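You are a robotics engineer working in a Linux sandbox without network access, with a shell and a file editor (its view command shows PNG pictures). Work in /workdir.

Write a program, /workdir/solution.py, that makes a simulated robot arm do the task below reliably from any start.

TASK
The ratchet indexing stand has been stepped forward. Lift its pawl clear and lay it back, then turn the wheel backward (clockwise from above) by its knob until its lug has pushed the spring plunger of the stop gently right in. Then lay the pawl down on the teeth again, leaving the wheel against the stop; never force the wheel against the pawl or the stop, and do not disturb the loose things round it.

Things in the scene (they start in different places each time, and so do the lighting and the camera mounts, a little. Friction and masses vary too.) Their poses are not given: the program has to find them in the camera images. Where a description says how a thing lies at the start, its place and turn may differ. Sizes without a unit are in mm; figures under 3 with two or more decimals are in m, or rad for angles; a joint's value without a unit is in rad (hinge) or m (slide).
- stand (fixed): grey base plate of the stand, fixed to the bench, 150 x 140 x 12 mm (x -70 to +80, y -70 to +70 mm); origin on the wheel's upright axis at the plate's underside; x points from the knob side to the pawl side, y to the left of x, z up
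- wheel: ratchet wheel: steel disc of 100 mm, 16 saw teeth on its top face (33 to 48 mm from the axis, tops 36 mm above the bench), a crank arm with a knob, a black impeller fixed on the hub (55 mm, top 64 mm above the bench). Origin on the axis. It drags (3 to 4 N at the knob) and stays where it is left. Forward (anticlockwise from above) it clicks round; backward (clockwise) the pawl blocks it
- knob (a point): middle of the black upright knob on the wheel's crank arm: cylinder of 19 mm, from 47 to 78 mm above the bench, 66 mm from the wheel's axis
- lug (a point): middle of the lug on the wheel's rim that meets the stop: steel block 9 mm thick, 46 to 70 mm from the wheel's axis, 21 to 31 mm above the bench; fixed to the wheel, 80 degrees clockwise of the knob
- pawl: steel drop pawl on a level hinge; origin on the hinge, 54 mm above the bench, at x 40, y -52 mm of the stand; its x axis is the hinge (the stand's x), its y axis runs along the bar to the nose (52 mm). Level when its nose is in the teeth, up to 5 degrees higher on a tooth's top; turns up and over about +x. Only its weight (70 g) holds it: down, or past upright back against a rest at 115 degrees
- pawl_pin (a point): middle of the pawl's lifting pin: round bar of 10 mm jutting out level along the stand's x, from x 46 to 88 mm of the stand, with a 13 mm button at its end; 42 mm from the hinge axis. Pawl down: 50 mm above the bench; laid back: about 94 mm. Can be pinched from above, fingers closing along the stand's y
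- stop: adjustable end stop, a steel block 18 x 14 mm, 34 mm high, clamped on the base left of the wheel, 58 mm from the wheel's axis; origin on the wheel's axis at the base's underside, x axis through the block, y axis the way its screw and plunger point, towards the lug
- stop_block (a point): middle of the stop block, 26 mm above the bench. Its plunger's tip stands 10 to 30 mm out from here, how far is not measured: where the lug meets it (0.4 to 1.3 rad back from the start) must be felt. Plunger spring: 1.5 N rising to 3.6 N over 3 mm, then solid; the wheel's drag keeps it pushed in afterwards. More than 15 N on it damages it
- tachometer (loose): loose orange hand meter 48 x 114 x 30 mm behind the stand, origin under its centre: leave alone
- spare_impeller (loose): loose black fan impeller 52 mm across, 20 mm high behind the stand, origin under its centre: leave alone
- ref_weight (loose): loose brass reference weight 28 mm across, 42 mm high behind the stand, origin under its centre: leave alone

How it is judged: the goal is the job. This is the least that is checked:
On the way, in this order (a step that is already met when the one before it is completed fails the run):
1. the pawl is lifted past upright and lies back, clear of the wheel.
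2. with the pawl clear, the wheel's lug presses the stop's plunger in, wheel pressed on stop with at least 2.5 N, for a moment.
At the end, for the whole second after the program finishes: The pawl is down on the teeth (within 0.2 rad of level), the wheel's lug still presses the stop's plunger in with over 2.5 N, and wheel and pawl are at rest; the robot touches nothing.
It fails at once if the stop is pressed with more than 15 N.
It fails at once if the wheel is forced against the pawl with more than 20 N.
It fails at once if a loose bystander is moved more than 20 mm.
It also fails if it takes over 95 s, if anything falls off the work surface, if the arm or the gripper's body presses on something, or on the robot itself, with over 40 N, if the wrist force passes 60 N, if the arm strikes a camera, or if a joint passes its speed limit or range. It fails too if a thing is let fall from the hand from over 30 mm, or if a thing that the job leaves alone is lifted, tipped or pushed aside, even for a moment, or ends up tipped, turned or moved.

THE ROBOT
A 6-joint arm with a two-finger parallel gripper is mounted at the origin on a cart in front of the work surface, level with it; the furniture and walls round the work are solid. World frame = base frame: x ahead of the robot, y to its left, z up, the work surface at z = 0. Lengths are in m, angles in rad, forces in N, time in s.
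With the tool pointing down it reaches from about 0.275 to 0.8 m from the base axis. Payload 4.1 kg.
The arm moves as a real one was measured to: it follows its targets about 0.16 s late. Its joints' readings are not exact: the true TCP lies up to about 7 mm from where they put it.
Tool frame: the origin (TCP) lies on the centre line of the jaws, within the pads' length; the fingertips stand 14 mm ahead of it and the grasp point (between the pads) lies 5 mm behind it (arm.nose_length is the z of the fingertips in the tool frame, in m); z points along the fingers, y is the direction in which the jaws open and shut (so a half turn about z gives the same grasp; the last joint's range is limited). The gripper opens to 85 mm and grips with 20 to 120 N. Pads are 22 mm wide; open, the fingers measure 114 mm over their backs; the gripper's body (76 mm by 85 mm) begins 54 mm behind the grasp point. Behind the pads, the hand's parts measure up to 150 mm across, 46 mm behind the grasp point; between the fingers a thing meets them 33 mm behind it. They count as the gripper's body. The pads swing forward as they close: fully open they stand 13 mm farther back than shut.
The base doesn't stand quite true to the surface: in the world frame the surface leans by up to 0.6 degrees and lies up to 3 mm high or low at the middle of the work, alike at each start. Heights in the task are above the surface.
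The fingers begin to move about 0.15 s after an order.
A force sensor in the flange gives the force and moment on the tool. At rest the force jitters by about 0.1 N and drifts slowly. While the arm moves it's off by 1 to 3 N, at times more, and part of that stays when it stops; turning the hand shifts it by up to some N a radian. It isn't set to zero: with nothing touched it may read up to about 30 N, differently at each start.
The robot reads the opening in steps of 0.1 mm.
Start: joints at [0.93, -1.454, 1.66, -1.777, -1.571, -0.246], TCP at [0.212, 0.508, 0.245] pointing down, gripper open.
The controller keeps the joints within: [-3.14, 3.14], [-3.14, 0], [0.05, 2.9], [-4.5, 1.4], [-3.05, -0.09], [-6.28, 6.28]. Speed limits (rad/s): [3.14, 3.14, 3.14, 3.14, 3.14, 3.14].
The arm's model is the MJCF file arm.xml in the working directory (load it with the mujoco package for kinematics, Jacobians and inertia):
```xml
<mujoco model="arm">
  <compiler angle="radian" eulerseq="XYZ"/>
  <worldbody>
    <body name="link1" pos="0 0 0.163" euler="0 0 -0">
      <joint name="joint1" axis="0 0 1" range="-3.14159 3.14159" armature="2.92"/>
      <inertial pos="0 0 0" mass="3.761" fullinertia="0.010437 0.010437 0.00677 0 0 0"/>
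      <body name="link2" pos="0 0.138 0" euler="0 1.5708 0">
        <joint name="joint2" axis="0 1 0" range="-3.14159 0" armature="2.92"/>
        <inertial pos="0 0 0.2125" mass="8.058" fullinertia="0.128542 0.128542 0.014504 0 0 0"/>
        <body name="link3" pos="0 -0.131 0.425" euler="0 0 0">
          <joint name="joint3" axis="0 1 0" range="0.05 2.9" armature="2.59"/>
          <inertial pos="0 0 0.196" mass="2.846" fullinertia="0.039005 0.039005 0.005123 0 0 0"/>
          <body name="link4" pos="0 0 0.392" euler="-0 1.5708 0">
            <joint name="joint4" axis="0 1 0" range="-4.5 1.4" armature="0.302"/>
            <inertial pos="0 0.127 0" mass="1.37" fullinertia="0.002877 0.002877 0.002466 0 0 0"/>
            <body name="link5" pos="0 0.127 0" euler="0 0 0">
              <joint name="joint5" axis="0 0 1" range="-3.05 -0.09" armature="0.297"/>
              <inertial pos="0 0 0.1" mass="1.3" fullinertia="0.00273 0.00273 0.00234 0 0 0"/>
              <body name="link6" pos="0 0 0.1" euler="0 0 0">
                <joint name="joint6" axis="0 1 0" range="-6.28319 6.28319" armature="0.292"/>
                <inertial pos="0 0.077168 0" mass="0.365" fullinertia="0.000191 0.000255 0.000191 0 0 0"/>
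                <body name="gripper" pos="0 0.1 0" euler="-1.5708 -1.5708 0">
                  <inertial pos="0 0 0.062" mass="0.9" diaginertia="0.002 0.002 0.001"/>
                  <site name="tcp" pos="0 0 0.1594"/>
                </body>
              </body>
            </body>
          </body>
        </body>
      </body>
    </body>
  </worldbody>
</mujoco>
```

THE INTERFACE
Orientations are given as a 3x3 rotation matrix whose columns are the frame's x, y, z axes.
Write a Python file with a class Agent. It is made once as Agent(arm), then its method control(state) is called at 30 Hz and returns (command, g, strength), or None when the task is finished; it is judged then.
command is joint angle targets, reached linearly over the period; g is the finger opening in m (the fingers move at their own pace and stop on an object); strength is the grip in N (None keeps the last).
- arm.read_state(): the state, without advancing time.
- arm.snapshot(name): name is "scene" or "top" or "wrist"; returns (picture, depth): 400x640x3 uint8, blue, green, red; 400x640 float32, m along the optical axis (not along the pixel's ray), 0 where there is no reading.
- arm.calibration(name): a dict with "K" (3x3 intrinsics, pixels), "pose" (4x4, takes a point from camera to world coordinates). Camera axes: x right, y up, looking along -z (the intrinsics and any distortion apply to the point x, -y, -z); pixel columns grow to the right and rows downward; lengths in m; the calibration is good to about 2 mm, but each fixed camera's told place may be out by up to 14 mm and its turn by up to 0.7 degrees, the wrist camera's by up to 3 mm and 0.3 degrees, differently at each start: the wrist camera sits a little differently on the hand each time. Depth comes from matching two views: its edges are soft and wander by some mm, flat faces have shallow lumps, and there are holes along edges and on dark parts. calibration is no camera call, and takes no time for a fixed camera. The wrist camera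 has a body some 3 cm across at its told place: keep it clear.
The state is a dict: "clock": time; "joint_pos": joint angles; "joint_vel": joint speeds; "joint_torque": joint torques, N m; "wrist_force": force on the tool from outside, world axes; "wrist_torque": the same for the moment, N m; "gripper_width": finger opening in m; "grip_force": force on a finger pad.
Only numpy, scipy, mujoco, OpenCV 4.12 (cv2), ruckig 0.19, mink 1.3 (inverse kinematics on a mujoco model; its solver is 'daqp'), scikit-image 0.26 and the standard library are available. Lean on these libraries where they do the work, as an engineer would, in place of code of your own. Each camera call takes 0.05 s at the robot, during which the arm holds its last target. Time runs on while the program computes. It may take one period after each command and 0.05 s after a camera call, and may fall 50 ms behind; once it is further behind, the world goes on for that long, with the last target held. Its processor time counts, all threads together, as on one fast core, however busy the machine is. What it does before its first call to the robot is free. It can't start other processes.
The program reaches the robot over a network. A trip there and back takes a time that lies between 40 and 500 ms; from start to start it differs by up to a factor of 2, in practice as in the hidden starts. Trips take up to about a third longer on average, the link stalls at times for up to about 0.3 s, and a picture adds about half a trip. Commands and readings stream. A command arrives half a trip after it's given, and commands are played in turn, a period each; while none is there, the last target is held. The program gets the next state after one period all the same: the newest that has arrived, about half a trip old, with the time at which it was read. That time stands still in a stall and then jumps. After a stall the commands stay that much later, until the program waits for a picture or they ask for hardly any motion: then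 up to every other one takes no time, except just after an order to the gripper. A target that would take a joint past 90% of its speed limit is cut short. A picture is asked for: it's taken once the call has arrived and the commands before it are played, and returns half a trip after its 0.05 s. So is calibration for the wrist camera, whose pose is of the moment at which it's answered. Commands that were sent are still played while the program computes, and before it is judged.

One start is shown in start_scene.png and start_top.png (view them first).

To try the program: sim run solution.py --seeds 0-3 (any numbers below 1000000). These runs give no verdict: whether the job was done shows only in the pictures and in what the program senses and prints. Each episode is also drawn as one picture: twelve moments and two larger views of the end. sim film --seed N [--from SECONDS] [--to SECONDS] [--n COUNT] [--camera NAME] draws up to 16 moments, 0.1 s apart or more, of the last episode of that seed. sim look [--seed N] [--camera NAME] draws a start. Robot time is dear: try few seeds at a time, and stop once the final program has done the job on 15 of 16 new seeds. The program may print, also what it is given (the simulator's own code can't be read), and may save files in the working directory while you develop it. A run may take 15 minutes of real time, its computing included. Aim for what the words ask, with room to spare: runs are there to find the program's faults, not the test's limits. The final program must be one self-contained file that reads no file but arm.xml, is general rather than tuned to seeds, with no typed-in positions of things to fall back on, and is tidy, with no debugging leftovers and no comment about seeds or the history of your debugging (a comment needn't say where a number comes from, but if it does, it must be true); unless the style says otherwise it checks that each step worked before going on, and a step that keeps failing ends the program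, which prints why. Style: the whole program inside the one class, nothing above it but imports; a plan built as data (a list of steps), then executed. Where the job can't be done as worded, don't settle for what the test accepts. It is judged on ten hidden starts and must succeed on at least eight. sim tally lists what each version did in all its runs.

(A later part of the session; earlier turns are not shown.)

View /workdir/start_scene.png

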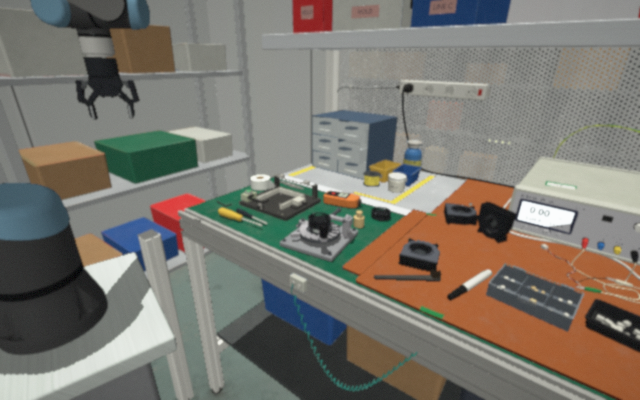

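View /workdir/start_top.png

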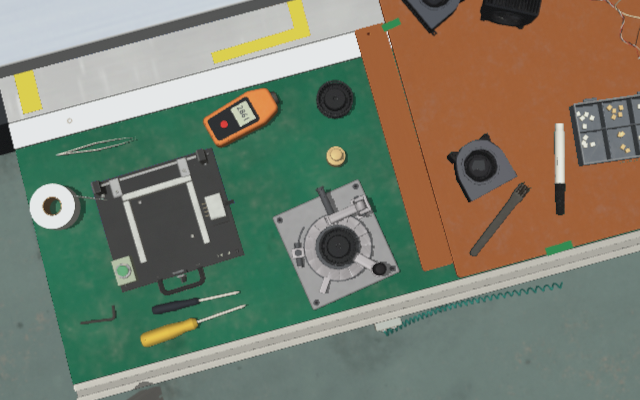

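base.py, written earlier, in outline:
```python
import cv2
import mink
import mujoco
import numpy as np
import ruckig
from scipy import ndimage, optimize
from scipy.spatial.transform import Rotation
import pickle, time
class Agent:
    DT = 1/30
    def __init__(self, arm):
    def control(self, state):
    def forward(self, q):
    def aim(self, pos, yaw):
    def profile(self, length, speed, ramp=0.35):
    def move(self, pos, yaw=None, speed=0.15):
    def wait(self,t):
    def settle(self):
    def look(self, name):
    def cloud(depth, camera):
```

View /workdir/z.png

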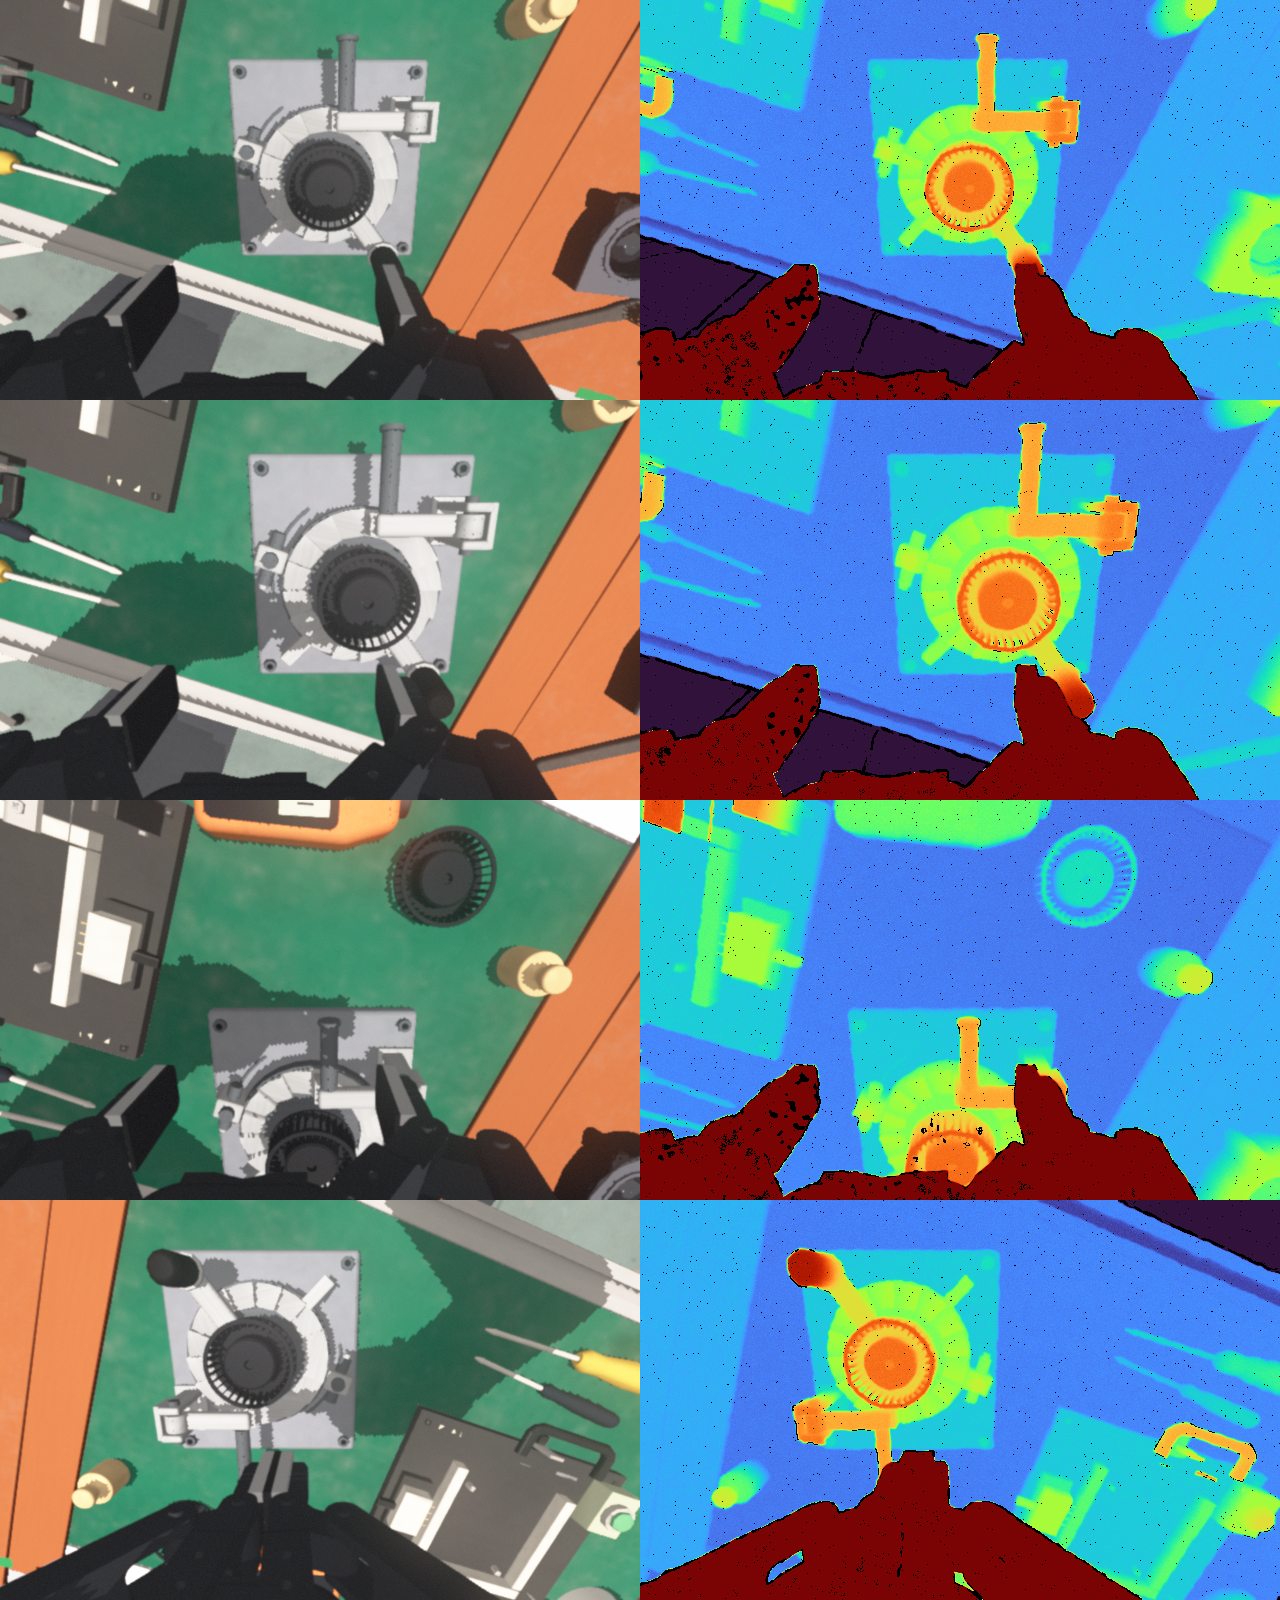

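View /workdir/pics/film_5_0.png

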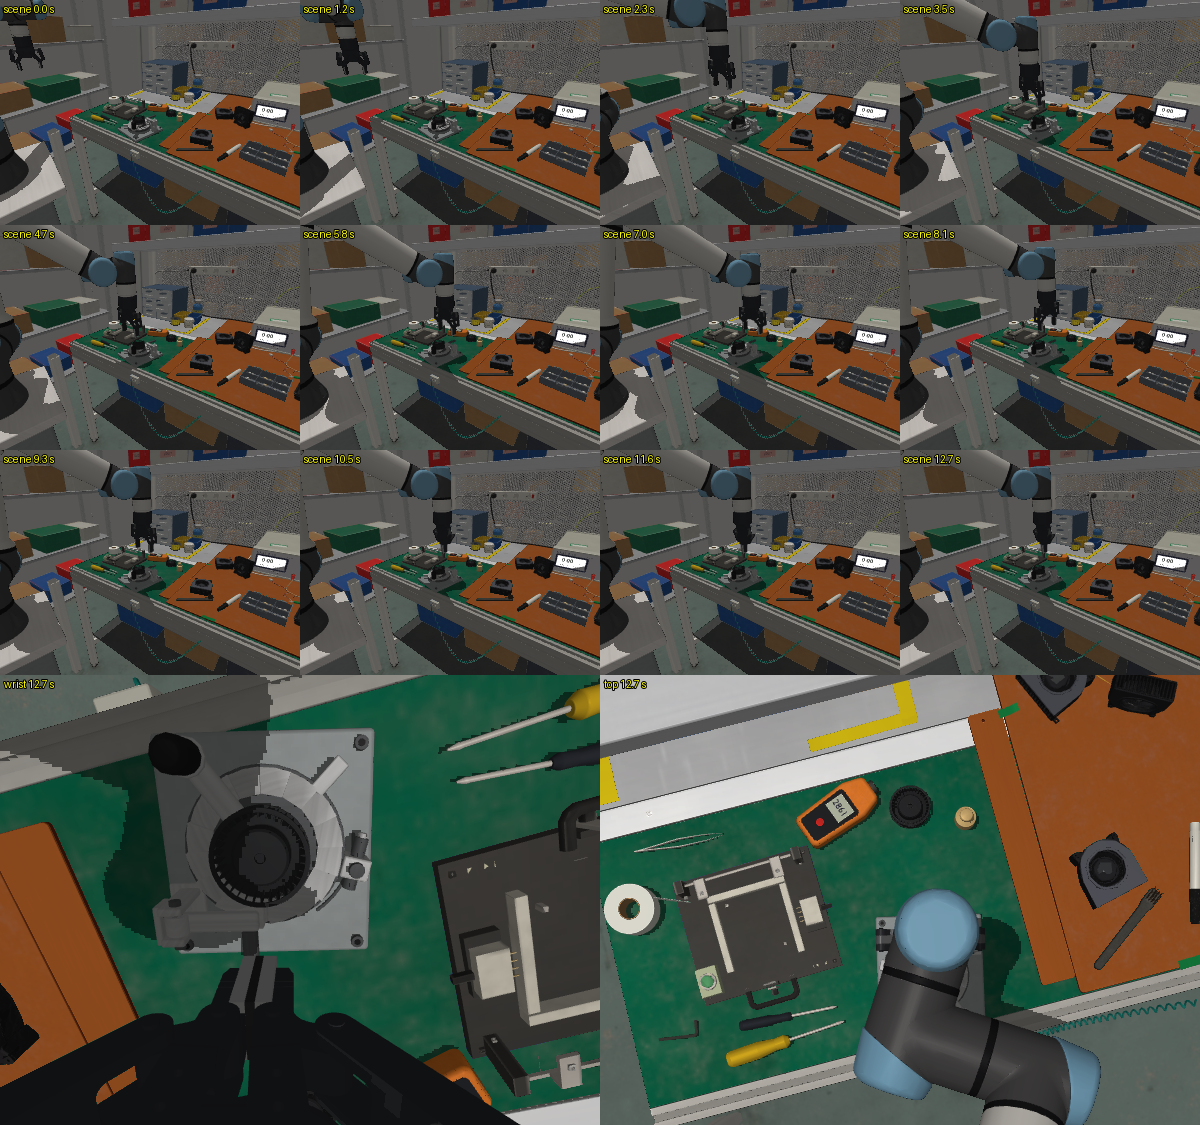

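```bash
cd /workdir; cat > t2.py <<'E'
import cv2,numpy as np,pickle,glob,sys
from scipy import ndimage, optimize
from scipy.spatial.transform import Rotation
from base import Agent
np.set_printoptions(precision=2,suppress=True)
rows=[]
for f in sorted(glob.glob('d/r_*')):
  log,pics=pickle.load(open(f,'rb'))
  s,xy,a=Agent.coarse(Agent,pics[0][3],pics[0][4]);row=[]
  for k in (1,2,4):
    n,tag,im,d,c,p,y=pics[k]
    P=Agent.cloud(d,c);R=Rotation.from_euler('z',a).as_matrix();o=np.r_[xy,0]
    for it in range(2):
        L=(P-o)@R*1e3; r=np.hypot(L[:,0],L[:,1])
        m=(abs(L[:,0]-5)<66)&(abs(L[:,1])<62)&(r>58)&(L[:,2]<30)
        z=np.median(L[m,2]);A=np.c_[L[:,:2],np.ones(len(L))];co=np.array([0,0,z])
        for tol in (3,1.5,1):
            mm=m&(abs(L[:,2]-A@co)<tol);co=np.linalg.lstsq(A[mm],L[mm,2],rcond=None)[0]
        nz=np.r_[-co[:2],1];nz/=np.linalg.norm(nz)
        o=o+R@[0,0,(co[2]-12)/1e3];R=R@Rotation.align_vectors([nz],[[0,0,1]])[0].as_matrix()
        L=(P-o)@R*1e3
        z=np.full(d.shape,-99.);z[d>0]=L[:,2];XY=np.zeros(d.shape+(2,));XY[d>0]=L[:,:2]
        mk=(abs(z-12)<2)&(abs(XY[...,0]-5)<95)&(abs(XY[...,1])<90)
        mk=ndimage.binary_opening(mk,iterations=2)
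        (cx,cy),(w,h),an=cv2.minAreaRect(XY[mk].astype('f4'))
        an=(an+45)%90-45
        R2=R@Rotation.from_euler('z',an,degrees=True).as_matrix()
        o=o+R@[cx,cy,0]/1e3-R2@[.005,0,0];R=R2
    L=(P-o)@R*1e3
    pin=L[(abs(L[:,0]-67)<14)&(abs(L[:,1]+10)<9)&(L[:,2]>51)&(L[:,2]<65)]
    imp=L[(np.hypot(L[:,0],L[:,1])<32)&(L[:,2]>60)&(L[:,2]<70)]
    e=optimize.least_squares(lambda x:np.hypot(*(imp[:,:2]-x[:2]).T)-x[2],[0,0,26],loss='cauchy').x
    kn=L[(abs(np.hypot(L[:,0],L[:,1])-66)<14)&(abs(L[:,2]-78)<2)]
    print(k,o*1e3,Rotation.from_matrix(R).as_euler('xyz',degrees=True),np.array([w,h]),'pin',pin.mean(0),np.percentile(pin[:,2],90).round(1),'imp',e,'knob',kn.mean(0),np.hypot(*kn.mean(0)[:2]).round(1))
    H=np.zeros((600,600));m=(abs(L[:,0])<99)&(abs(L[:,1])<99)&(L[:,2]<85);Q=L[m];Q=Q[np.argsort(Q[:,2])]
    H[(300-Q[:,0]*3).astype(int),(300-Q[:,1]*3).astype(int)]=Q[:,2]
    H=cv2.dilate(H,np.ones((3,3)))
    row.append(cv2.applyColorMap(np.clip(H/80*255,0,255).astype('uint8'),cv2.COLORMAP_TURBO))
  rows.append(np.hstack(row))
cv2.imwrite('z.png',np.vstack(rows))
E
python t2.py
```

View /workdir/z.png

```text
/workdir/t2.py:34: RuntimeWarning: Mean of empty slice.
  print(k,o*1e3,Rotation.from_matrix(R).as_euler('xyz',degrees=True),np.array([w,h]),'pin',pin.mean(0),np.percentile(pin[:,2],90).round(1),'imp',e,'knob',kn.mean(0),np.hypot(*kn.mean(0)[:2]).round(1))
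numpy/_core/_methods.py:136: RuntimeWarning: invalid value encountered in divide
  ret = um.true_divide(
Traceback (most recent call last):
  File "/workdir/t2.py", line 34, in <module>
    print(k,o*1e3,Rotation.from_matrix(R).as_euler('xyz',degrees=True),np.array([w,h]),'pin',pin.mean(0),np.percentile(pin[:,2],90).round(1),'imp',e,'knob',kn.mean(0),np.hypot(*kn.mean(0)[:2]).round(1))
                                                                                                         ~~~~~~~~~~~~~^^^^^^^^^^^^^
IndexError: index -1 is out of bounds for axis 0 with size 0
```

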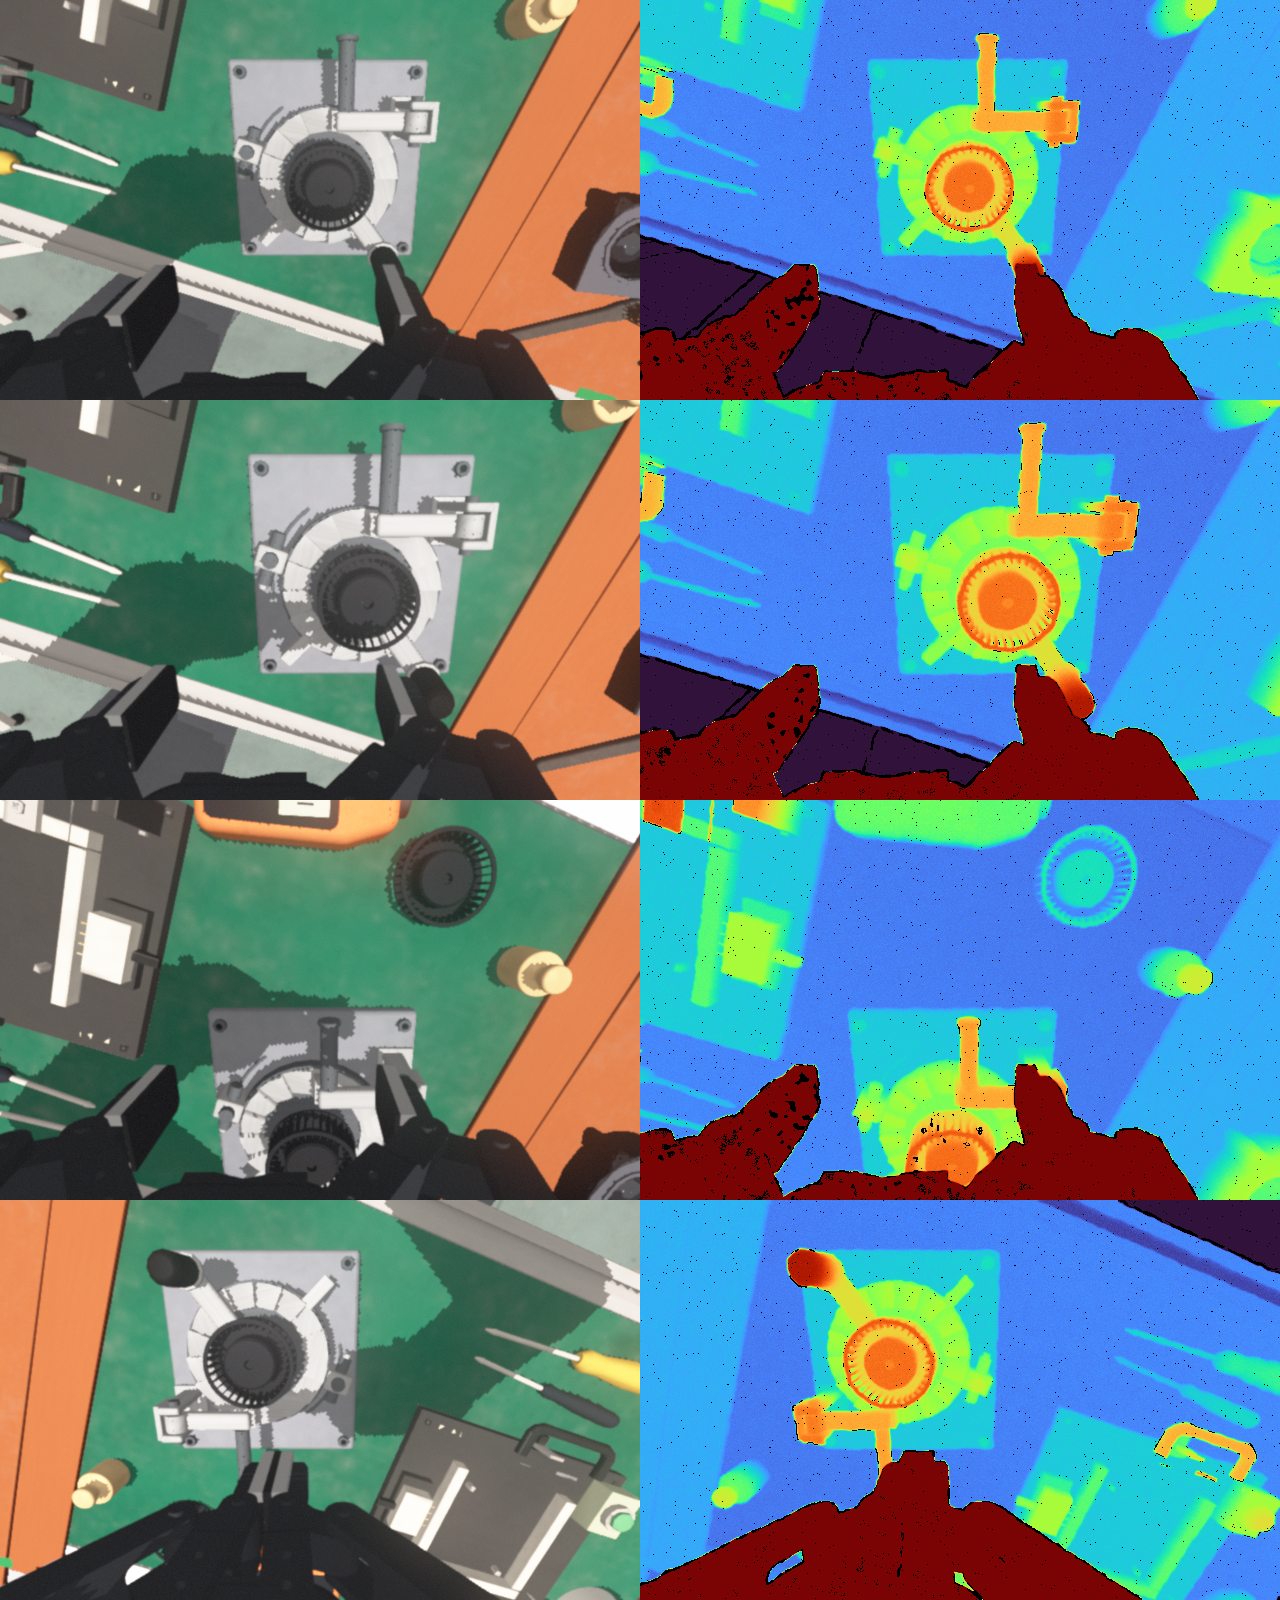

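```bash
cd /workdir; python - <<'E'
s=open('t2.py').read()
s=s.replace("""        z=np.full(""","""        imp=L[(np.hypot(L[:,0],L[:,1])<45)&(L[:,2]>61)&(L[:,2]<68)]
        e=optimize.least_squares(lambda x:np.hypot(*(imp[:,:2]-x[:2]).T)-26,np.median(imp[:,:2],0),loss='cauchy').x
        o=o+R@np.r_[e,0]/1e3;L=(P-o)@R*1e3
        z=np.full(""").replace("<95)&(abs(XY[...,1])<90)","<83)&(abs(XY[...,1])<78)")
open('t2.py','w').write(s)
E
python t2.py
```

View /workdir/z.png

```text
1 [543.77 -45.05   5.57] [ 0.41  0.36 34.97] [148.15 138.67] pin [67.41 -9.64 54.39] 55.7 imp [ 0.4   0.17 25.28] knob [-47.14 -40.61  77.46] 62.2
2 [543.72 -44.53   5.46] [ 0.36  0.35 34.83] [138.31 148.65] pin [67.3  -9.34 54.45] 55.7 imp [ 0.2  -0.19 25.17] knob [-51.18 -38.27  77.51] 63.9
4 [546.46 -46.84   5.87] [ 0.28  0.18 34.9 ] [138.73 148.97] pin [66.87 -9.08 54.33] 55.6 imp [-0.11 -0.1  25.19] knob [-53.47 -37.59  77.53] 65.4
1 [554.87 -39.34   4.6 ] [-0.08  0.45  1.41] [148.37 138.26] pin [ 67.34 -10.1   54.72] 55.9 imp [-0.25  0.07 25.14] knob [-51.83 -38.7   77.47] 64.7
2 [554.64 -38.79   4.63] [-0.05  0.41  1.44] [148.69 138.26] pin [67.4  -9.85 54.7 ] 56.0 imp [-0.17 -0.26 25.11] knob [-48.76 -44.25  77.78] 65.8
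4 [556.81 -36.28   4.79] [0.3  0.41 1.3 ] [148.4  138.29] pin [66.79 -9.32 54.65] 55.9 imp [ 0.02  0.03 25.28] knob [-52.66 -38.42  77.53] 65.2
1 [496.43 -37.13   6.45] [0.32 0.48 1.33] [148.49 138.35] pin [67.38 -9.64 54.47] 55.7 imp [-0.38  0.14 25.17] knob [-51.81 -38.76  77.44] 64.7
2 [496.15 -36.87   6.33] [0.34 0.47 1.35] [148.41 138.17] pin [67.32 -9.48 54.51] 55.8 imp [-0.01  0.06 25.16] knob [nan nan nan] nan
4 [496.99 -35.1    6.69] [-0.06  0.35  1.33] [137.93 148.09] pin [66.57 -9.19 54.41] 55.6 imp [ 0.72 -0.03 25.26] knob [-52.4  -37.94  77.48] 64.7
/workdir/t2.py:37: RuntimeWarning: Mean of empty slice.
  print(k,o*1e3,Rotation.from_matrix(R).as_euler('xyz',degrees=True),np.array([w,h]),'pin',pin.mean(0),np.percentile(pin[:,2],90).round(1),'imp',e,'knob',kn.mean(0),np.hypot(*kn.mean(0)[:2]).round(1))
numpy/_core/_methods.py:136: RuntimeWarning: invalid value encountered in divide
  ret = um.true_divide(
```

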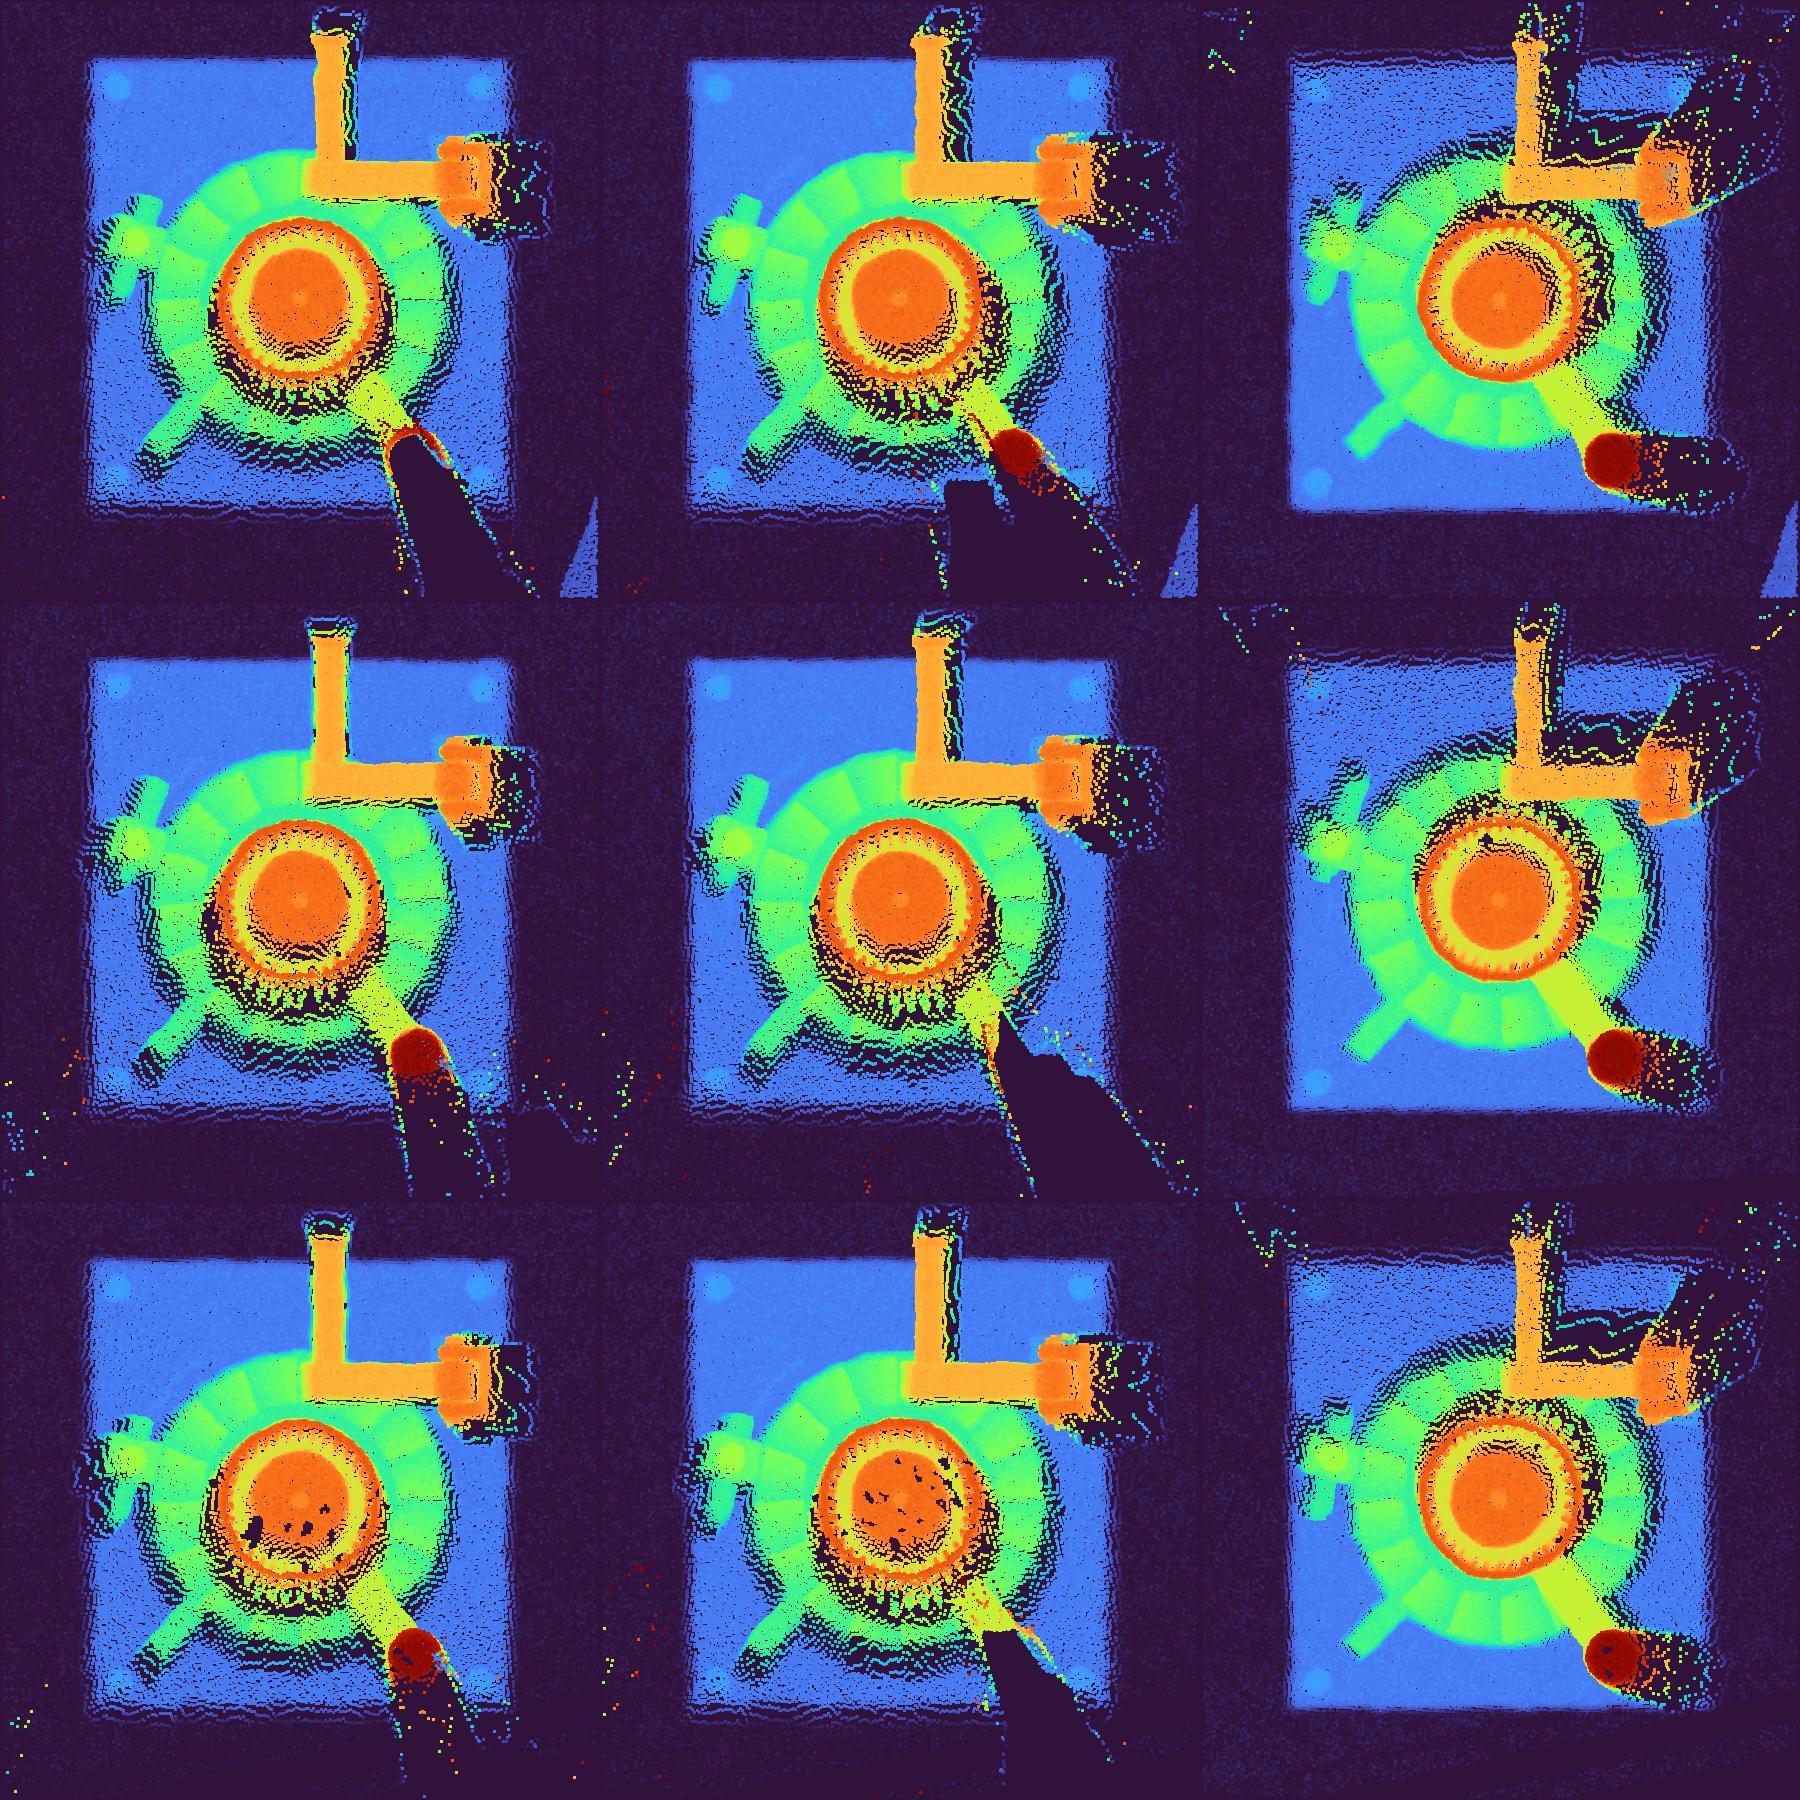

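```bash
cd /workdir; cat > perc.py <<'E'
    def fit(self, depth, camera):
        P=self.cloud(depth,camera); o,R=self.origin,self.axes
        L=(P-o)@R*1e3
        keep=(np.abs(L[:,:2]).max(1)<130)&(L[:,2]<125); P=P[keep]
        for it in range(2):
            L=(P-o)@R*1e3; r=np.hypot(L[:,0],L[:,1])
            m=(abs(L[:,0]-5)<66)&(abs(L[:,1])<62)&(r>58)&(L[:,2]<30)
            z=np.median(L[m,2]);A=np.c_[L[:,:2],np.ones(len(L))];co=np.array([0,0,z])
            for tol in (3,1.5,1):
                mm=m&(abs(L[:,2]-A@co)<tol);co=np.linalg.lstsq(A[mm],L[mm,2],rcond=None)[0]
            nz=np.r_[-co[:2],1];nz/=np.linalg.norm(nz)
            o=o+R@[0,0,(co[2]-12)/1e3];R=R@Rotation.align_vectors([nz],[[0,0,1]])[0].as_matrix()
            L=(P-o)@R*1e3
            imp=L[(np.hypot(L[:,0],L[:,1])<45)&(L[:,2]>61)&(L[:,2]<68)]
            e=optimize.least_squares(lambda x:np.hypot(*(imp[:,:2]-x[:2]).T)-26,np.median(imp[:,:2],0),loss='cauchy').x
            o=o+R@np.r_[e,0]/1e3;L=(P-o)@R*1e3
            mk=np.zeros(depth.shape,bool); idx=np.flatnonzero(depth>0)[keep]
            mk.flat[idx]=(abs(L[:,2]-12)<2)&(abs(L[:,0]-5)<83)&(abs(L[:,1])<78)
            mk=ndimage.binary_opening(mk,iterations=2).flat[idx]
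            (cx,cy),(w,h),an=cv2.minAreaRect(L[mk,:2].astype('f4'))
            an=(an+45)%90-45
            R2=R@Rotation.from_euler('z',an,degrees=True).as_matrix()
            o=o+R@[cx,cy,0]/1e3-R2@[.005,0,0];R=R2
        self.origin,self.axes=o,R
        self.heading=np.arctan2(R[1,0],R[0,0])
        L=(P-o)@R*1e3; r=np.hypot(L[:,0],L[:,1]); th=np.arctan2(L[:,1],L[:,0])%(2*np.pi)
        knob=np.median(th[(abs(r-66)<11)&(abs(L[:,2]-77.5)<2)&(L[:,0]<10)])
        stop=np.median(th[(abs(r-58)<6)&(abs(L[:,2]-38)<2)&(L[:,1]>20)])
        S=L@Rotation.from_euler('z',stop).as_matrix()
        m=(abs(S[:,0]-58)<2)&(S[:,2]>26)&(S[:,2]<33)&(S[:,1]>7)&(S[:,1]<33)
        tip=np.percentile(S[m,1],97) if m.any() else 8
        print('knob',np.degrees(knob),'stop',np.degrees(stop),'tip',tip)
        return knob,stop,tip
    def w(self,p): return self.origin+self.axes@np.array(p)*1e-3
    def pin(self,a): return self.w([69,-52+42*np.cos(a-.095),54+42*np.sin(a-.095)])
    def kn(self,a,z=68): return self.w([66*np.cos(a),66*np.sin(a),z])
    def force(self,n=6):
        F=[]
        for _ in range(n):
            yield
            F.append(self.state['wrist_force'])
        return np.mean(F,0)
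E
cat base.py perc.py > probe2.py; cat >> probe2.py <<'E'
    def execute(self):
        im,d,c=self.look('top')
        s,xy,a=self.coarse(d,c)
        self.axes=Rotation.from_euler('z',a).as_matrix(); self.origin=np.r_[xy,0]
        self.opening=.03
        yield from self.move(self.w([-45,10,170]),a,0.35)
        yield from self.settle()
        knob,stop,tip=self.fit(*self.look('wrist')[1:])
        yield from self.move(self.pin(0)+[0,0,.05],self.heading,0.2)
        yield from self.move(self.pin(0),None,0.08)
        yield from self.settle()
        self.look('wrist')
        self.tag='pinch'
        f0=yield from self.force()
        for g in np.linspace(.03,.006,30):
            self.opening=g; yield
        yield from self.wait(1)
        f=yield from self.force()
        print('pinch',(f-f0)@self.axes,self.state['gripper_width'],self.state['grip_force'])
        self.tag='lift'
        for s in self.profile(.042*1.9,.03):
            self.aim(self.pin(s*np.radians(110)),self.yaw); yield
        yield from self.settle()
        self.look('wrist')
        for g in np.linspace(.01,.028,20):
            self.opening=g; yield
        yield from self.wait(.7)
        self.tag=''
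        yield from self.move(self.pos+[0,0,.04],None,0.1)
        yield from self.move(self.w([-45,10,170]),None,0.2)
        yield from self.settle()
        self.fit(*self.look('wrist')[1:])
        self.opening=.032
        off=6.5/66
        yield from self.move(self.kn(knob,110),self.heading+knob-np.pi,0.2)
        yield from self.move(self.kn(knob),None,0.08)
        yield from self.settle()
        self.look('wrist')
        self.tag='turn'
        yield from self.wait(.5)
        meet=stop+np.radians(80)+(tip+4.5)/58-off
        end=meet+6/66
        for s in self.profile(.066*(knob-end),.02):
            t=knob+s*(end-knob); self.aim(self.kn(t),self.heading+t-np.pi); yield
        yield from self.settle()
        self.look('wrist')
        self.tag='feel'
        tang=self.axes@[-np.sin(t),np.cos(t),0]
        f0=yield from self.force()
        for i in range(30*20):
            t-=0.8/66/30; self.aim(self.kn(t),self.heading+t-np.pi); yield
            if (self.state['wrist_force']-f0)@tang>9: break
        yield from self.wait(1.)
        self.look('wrist')
        for i in range(90):
            t+=1.5/66/30; self.aim(self.kn(t),self.heading+t-np.pi); yield
        yield from self.settle()
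        self.look('wrist')
        self.tag=''
        yield from self.move(self.pos+[0,0,.06],None,0.1)
        self.opening=.028
        yield from self.move(self.pin(np.radians(115))+[0,0,.04],self.heading,0.2)
        yield from self.move(self.pin(np.radians(115)),self.heading,0.08)
        yield from self.settle()
        self.tag='lower'
        for g in np.linspace(.028,.006,30):
            self.opening=g; yield
        yield from self.wait(1)
        for s in self.profile(.042*1.9,.03):
            self.aim(self.pin(np.radians(115-s*108)),self.yaw); yield
        yield from self.settle()
        self.look('wrist')
        self.opening=.028
        yield from self.wait(1)
        self.look('wrist')
        self.tag=''
        yield from self.move(self.pos+[0,0,.05],None,0.1)
        yield from self.move(self.w([-45,10,170]),None,0.2)
        yield from self.settle()
        self.fit(*self.look('wrist')[1:])
E
cat > plot.py <<'E'
import cv2,numpy as np,pickle,glob,sys
def panel(t,Y,name,W=1500,H=230):
    im=np.full((H,W,3),255,'uint8');Y=np.array(Y).reshape(len(t),-1);lo,hi=Y.min(),Y.max()+1e-6
    X=lambda x:(x-t[0])/(t[-1]-t[0])*(W-60)+50;Z=lambda y:H-15-(y-lo)/(hi-lo)*(H-35)
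    st=min(s for s in (.1,.2,.5,1,2,5,10,20,50,100) if (hi-lo)/s<11)
    for y in np.arange(np.ceil(lo/st)*st,hi,st):
        cv2.line(im,(50,int(Z(y))),(W,int(Z(y))),(220,)*3);cv2.putText(im,'%.1f'%y,(2,int(Z(y))+4),0,.4,(0,0,0))
    for x in np.arange(np.ceil(t[0]),t[-1],1):
        cv2.line(im,(int(X(x)),0),(int(X(x)),H),(235,)*3);cv2.putText(im,'%d'%x,(int(X(x)),H-2),0,.35,(0,0,0))
    for k,c in zip(range(Y.shape[1]),((0,0,220),(0,160,0),(220,0,0),(0,0,0))):
        cv2.polylines(im,[np.c_[X(t),Z(Y[:,k])].astype('i4')],False,c,1,cv2.LINE_AA)
    cv2.putText(im,name,(60,12),0,.5,(0,0,0));return im
def show(f,groups):
    log,pics=pickle.load(open(f,'rb'));out=[]
    for g in groups:
        l=[x for x in log if x[5] in g.split(',')]
        if not l: continue
        t=np.array([x[0]['clock'] for x in l]);y=np.array([x[2] for x in l])
        F=np.array([x[0]['wrist_force'] for x in l]);F=F-F[:3].mean(0)
        F=np.c_[np.cos(y)*F[:,0]+np.sin(y)*F[:,1],np.cos(y)*F[:,1]-np.sin(y)*F[:,0],F[:,2]]
        out.append(panel(t,F,g+' force along hand x (r), left (g), up (b)'))
        out.append(panel(t,np.c_[[x[0]['gripper_width']*1e3 for x in l],[x[0]['grip_force'] for x in l],[np.linalg.norm(x[4]-l[0][4])*1e3 for x in l]],'width, grip, travel',H=150))
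    cv2.imwrite('z.png',np.vstack(out))
    I=[p[2] for p in pics[1:]];I+=[I[0]*0]*(-len(I)%3)
    cv2.imwrite('z2.png',np.vstack([np.hstack(I[i:i+3]) for i in range(0,len(I),3)]))
if __name__=='__main__': show(sorted(glob.glob('d/r_*'))[int(sys.argv[1])],sys.argv[2:])
E
sim run probe2.py --seeds 0; python plot.py -1 pinch,lift turn,feel lower
```

View /workdir/z.png

View /workdir/z2.png

```text
seed 0: ran (59.86 s, 0.28 s of it while the program computed)
  peaks (forces smoothed over 0.04 s; joint_speed as a share of its limit): {'wrist_N': 50.37, 'joint_speed': 0.46}
  printed:
    knob 216.76362005235916 stop 76.08493868260258 tip 20.686251270318
    pinch [ 0.63138178 16.38998168  3.16693599] 0.009255999999999999 20.522999614477158
    no settle [ 4.31641275e-04 -3.86427776e-04 -3.95193813e-04 -5.72229465e-04
      1.22898485e-03  5.34800745e-06]
    knob 216.05718445821137 stop 76.60129494564777 tip 20.926863632387214
    no settle [-3.80954258e-04  4.97930400e-06  1.21091275e-05  3.30300609e-05
     -1.21900116e-03  4.24034447e-05]
    no settle [ 1.15968054e-03 -4.20163954e-04  2.15461119e-04  1.03514873e-03
      2.20086469e-03  2.56450628e-05]
    knob 179.71839500709996 stop 76.02091112987476 tip 29.967277057188905
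seed 0 drawn, picture: /workdir/pics/film_6_0.png
1 run
```

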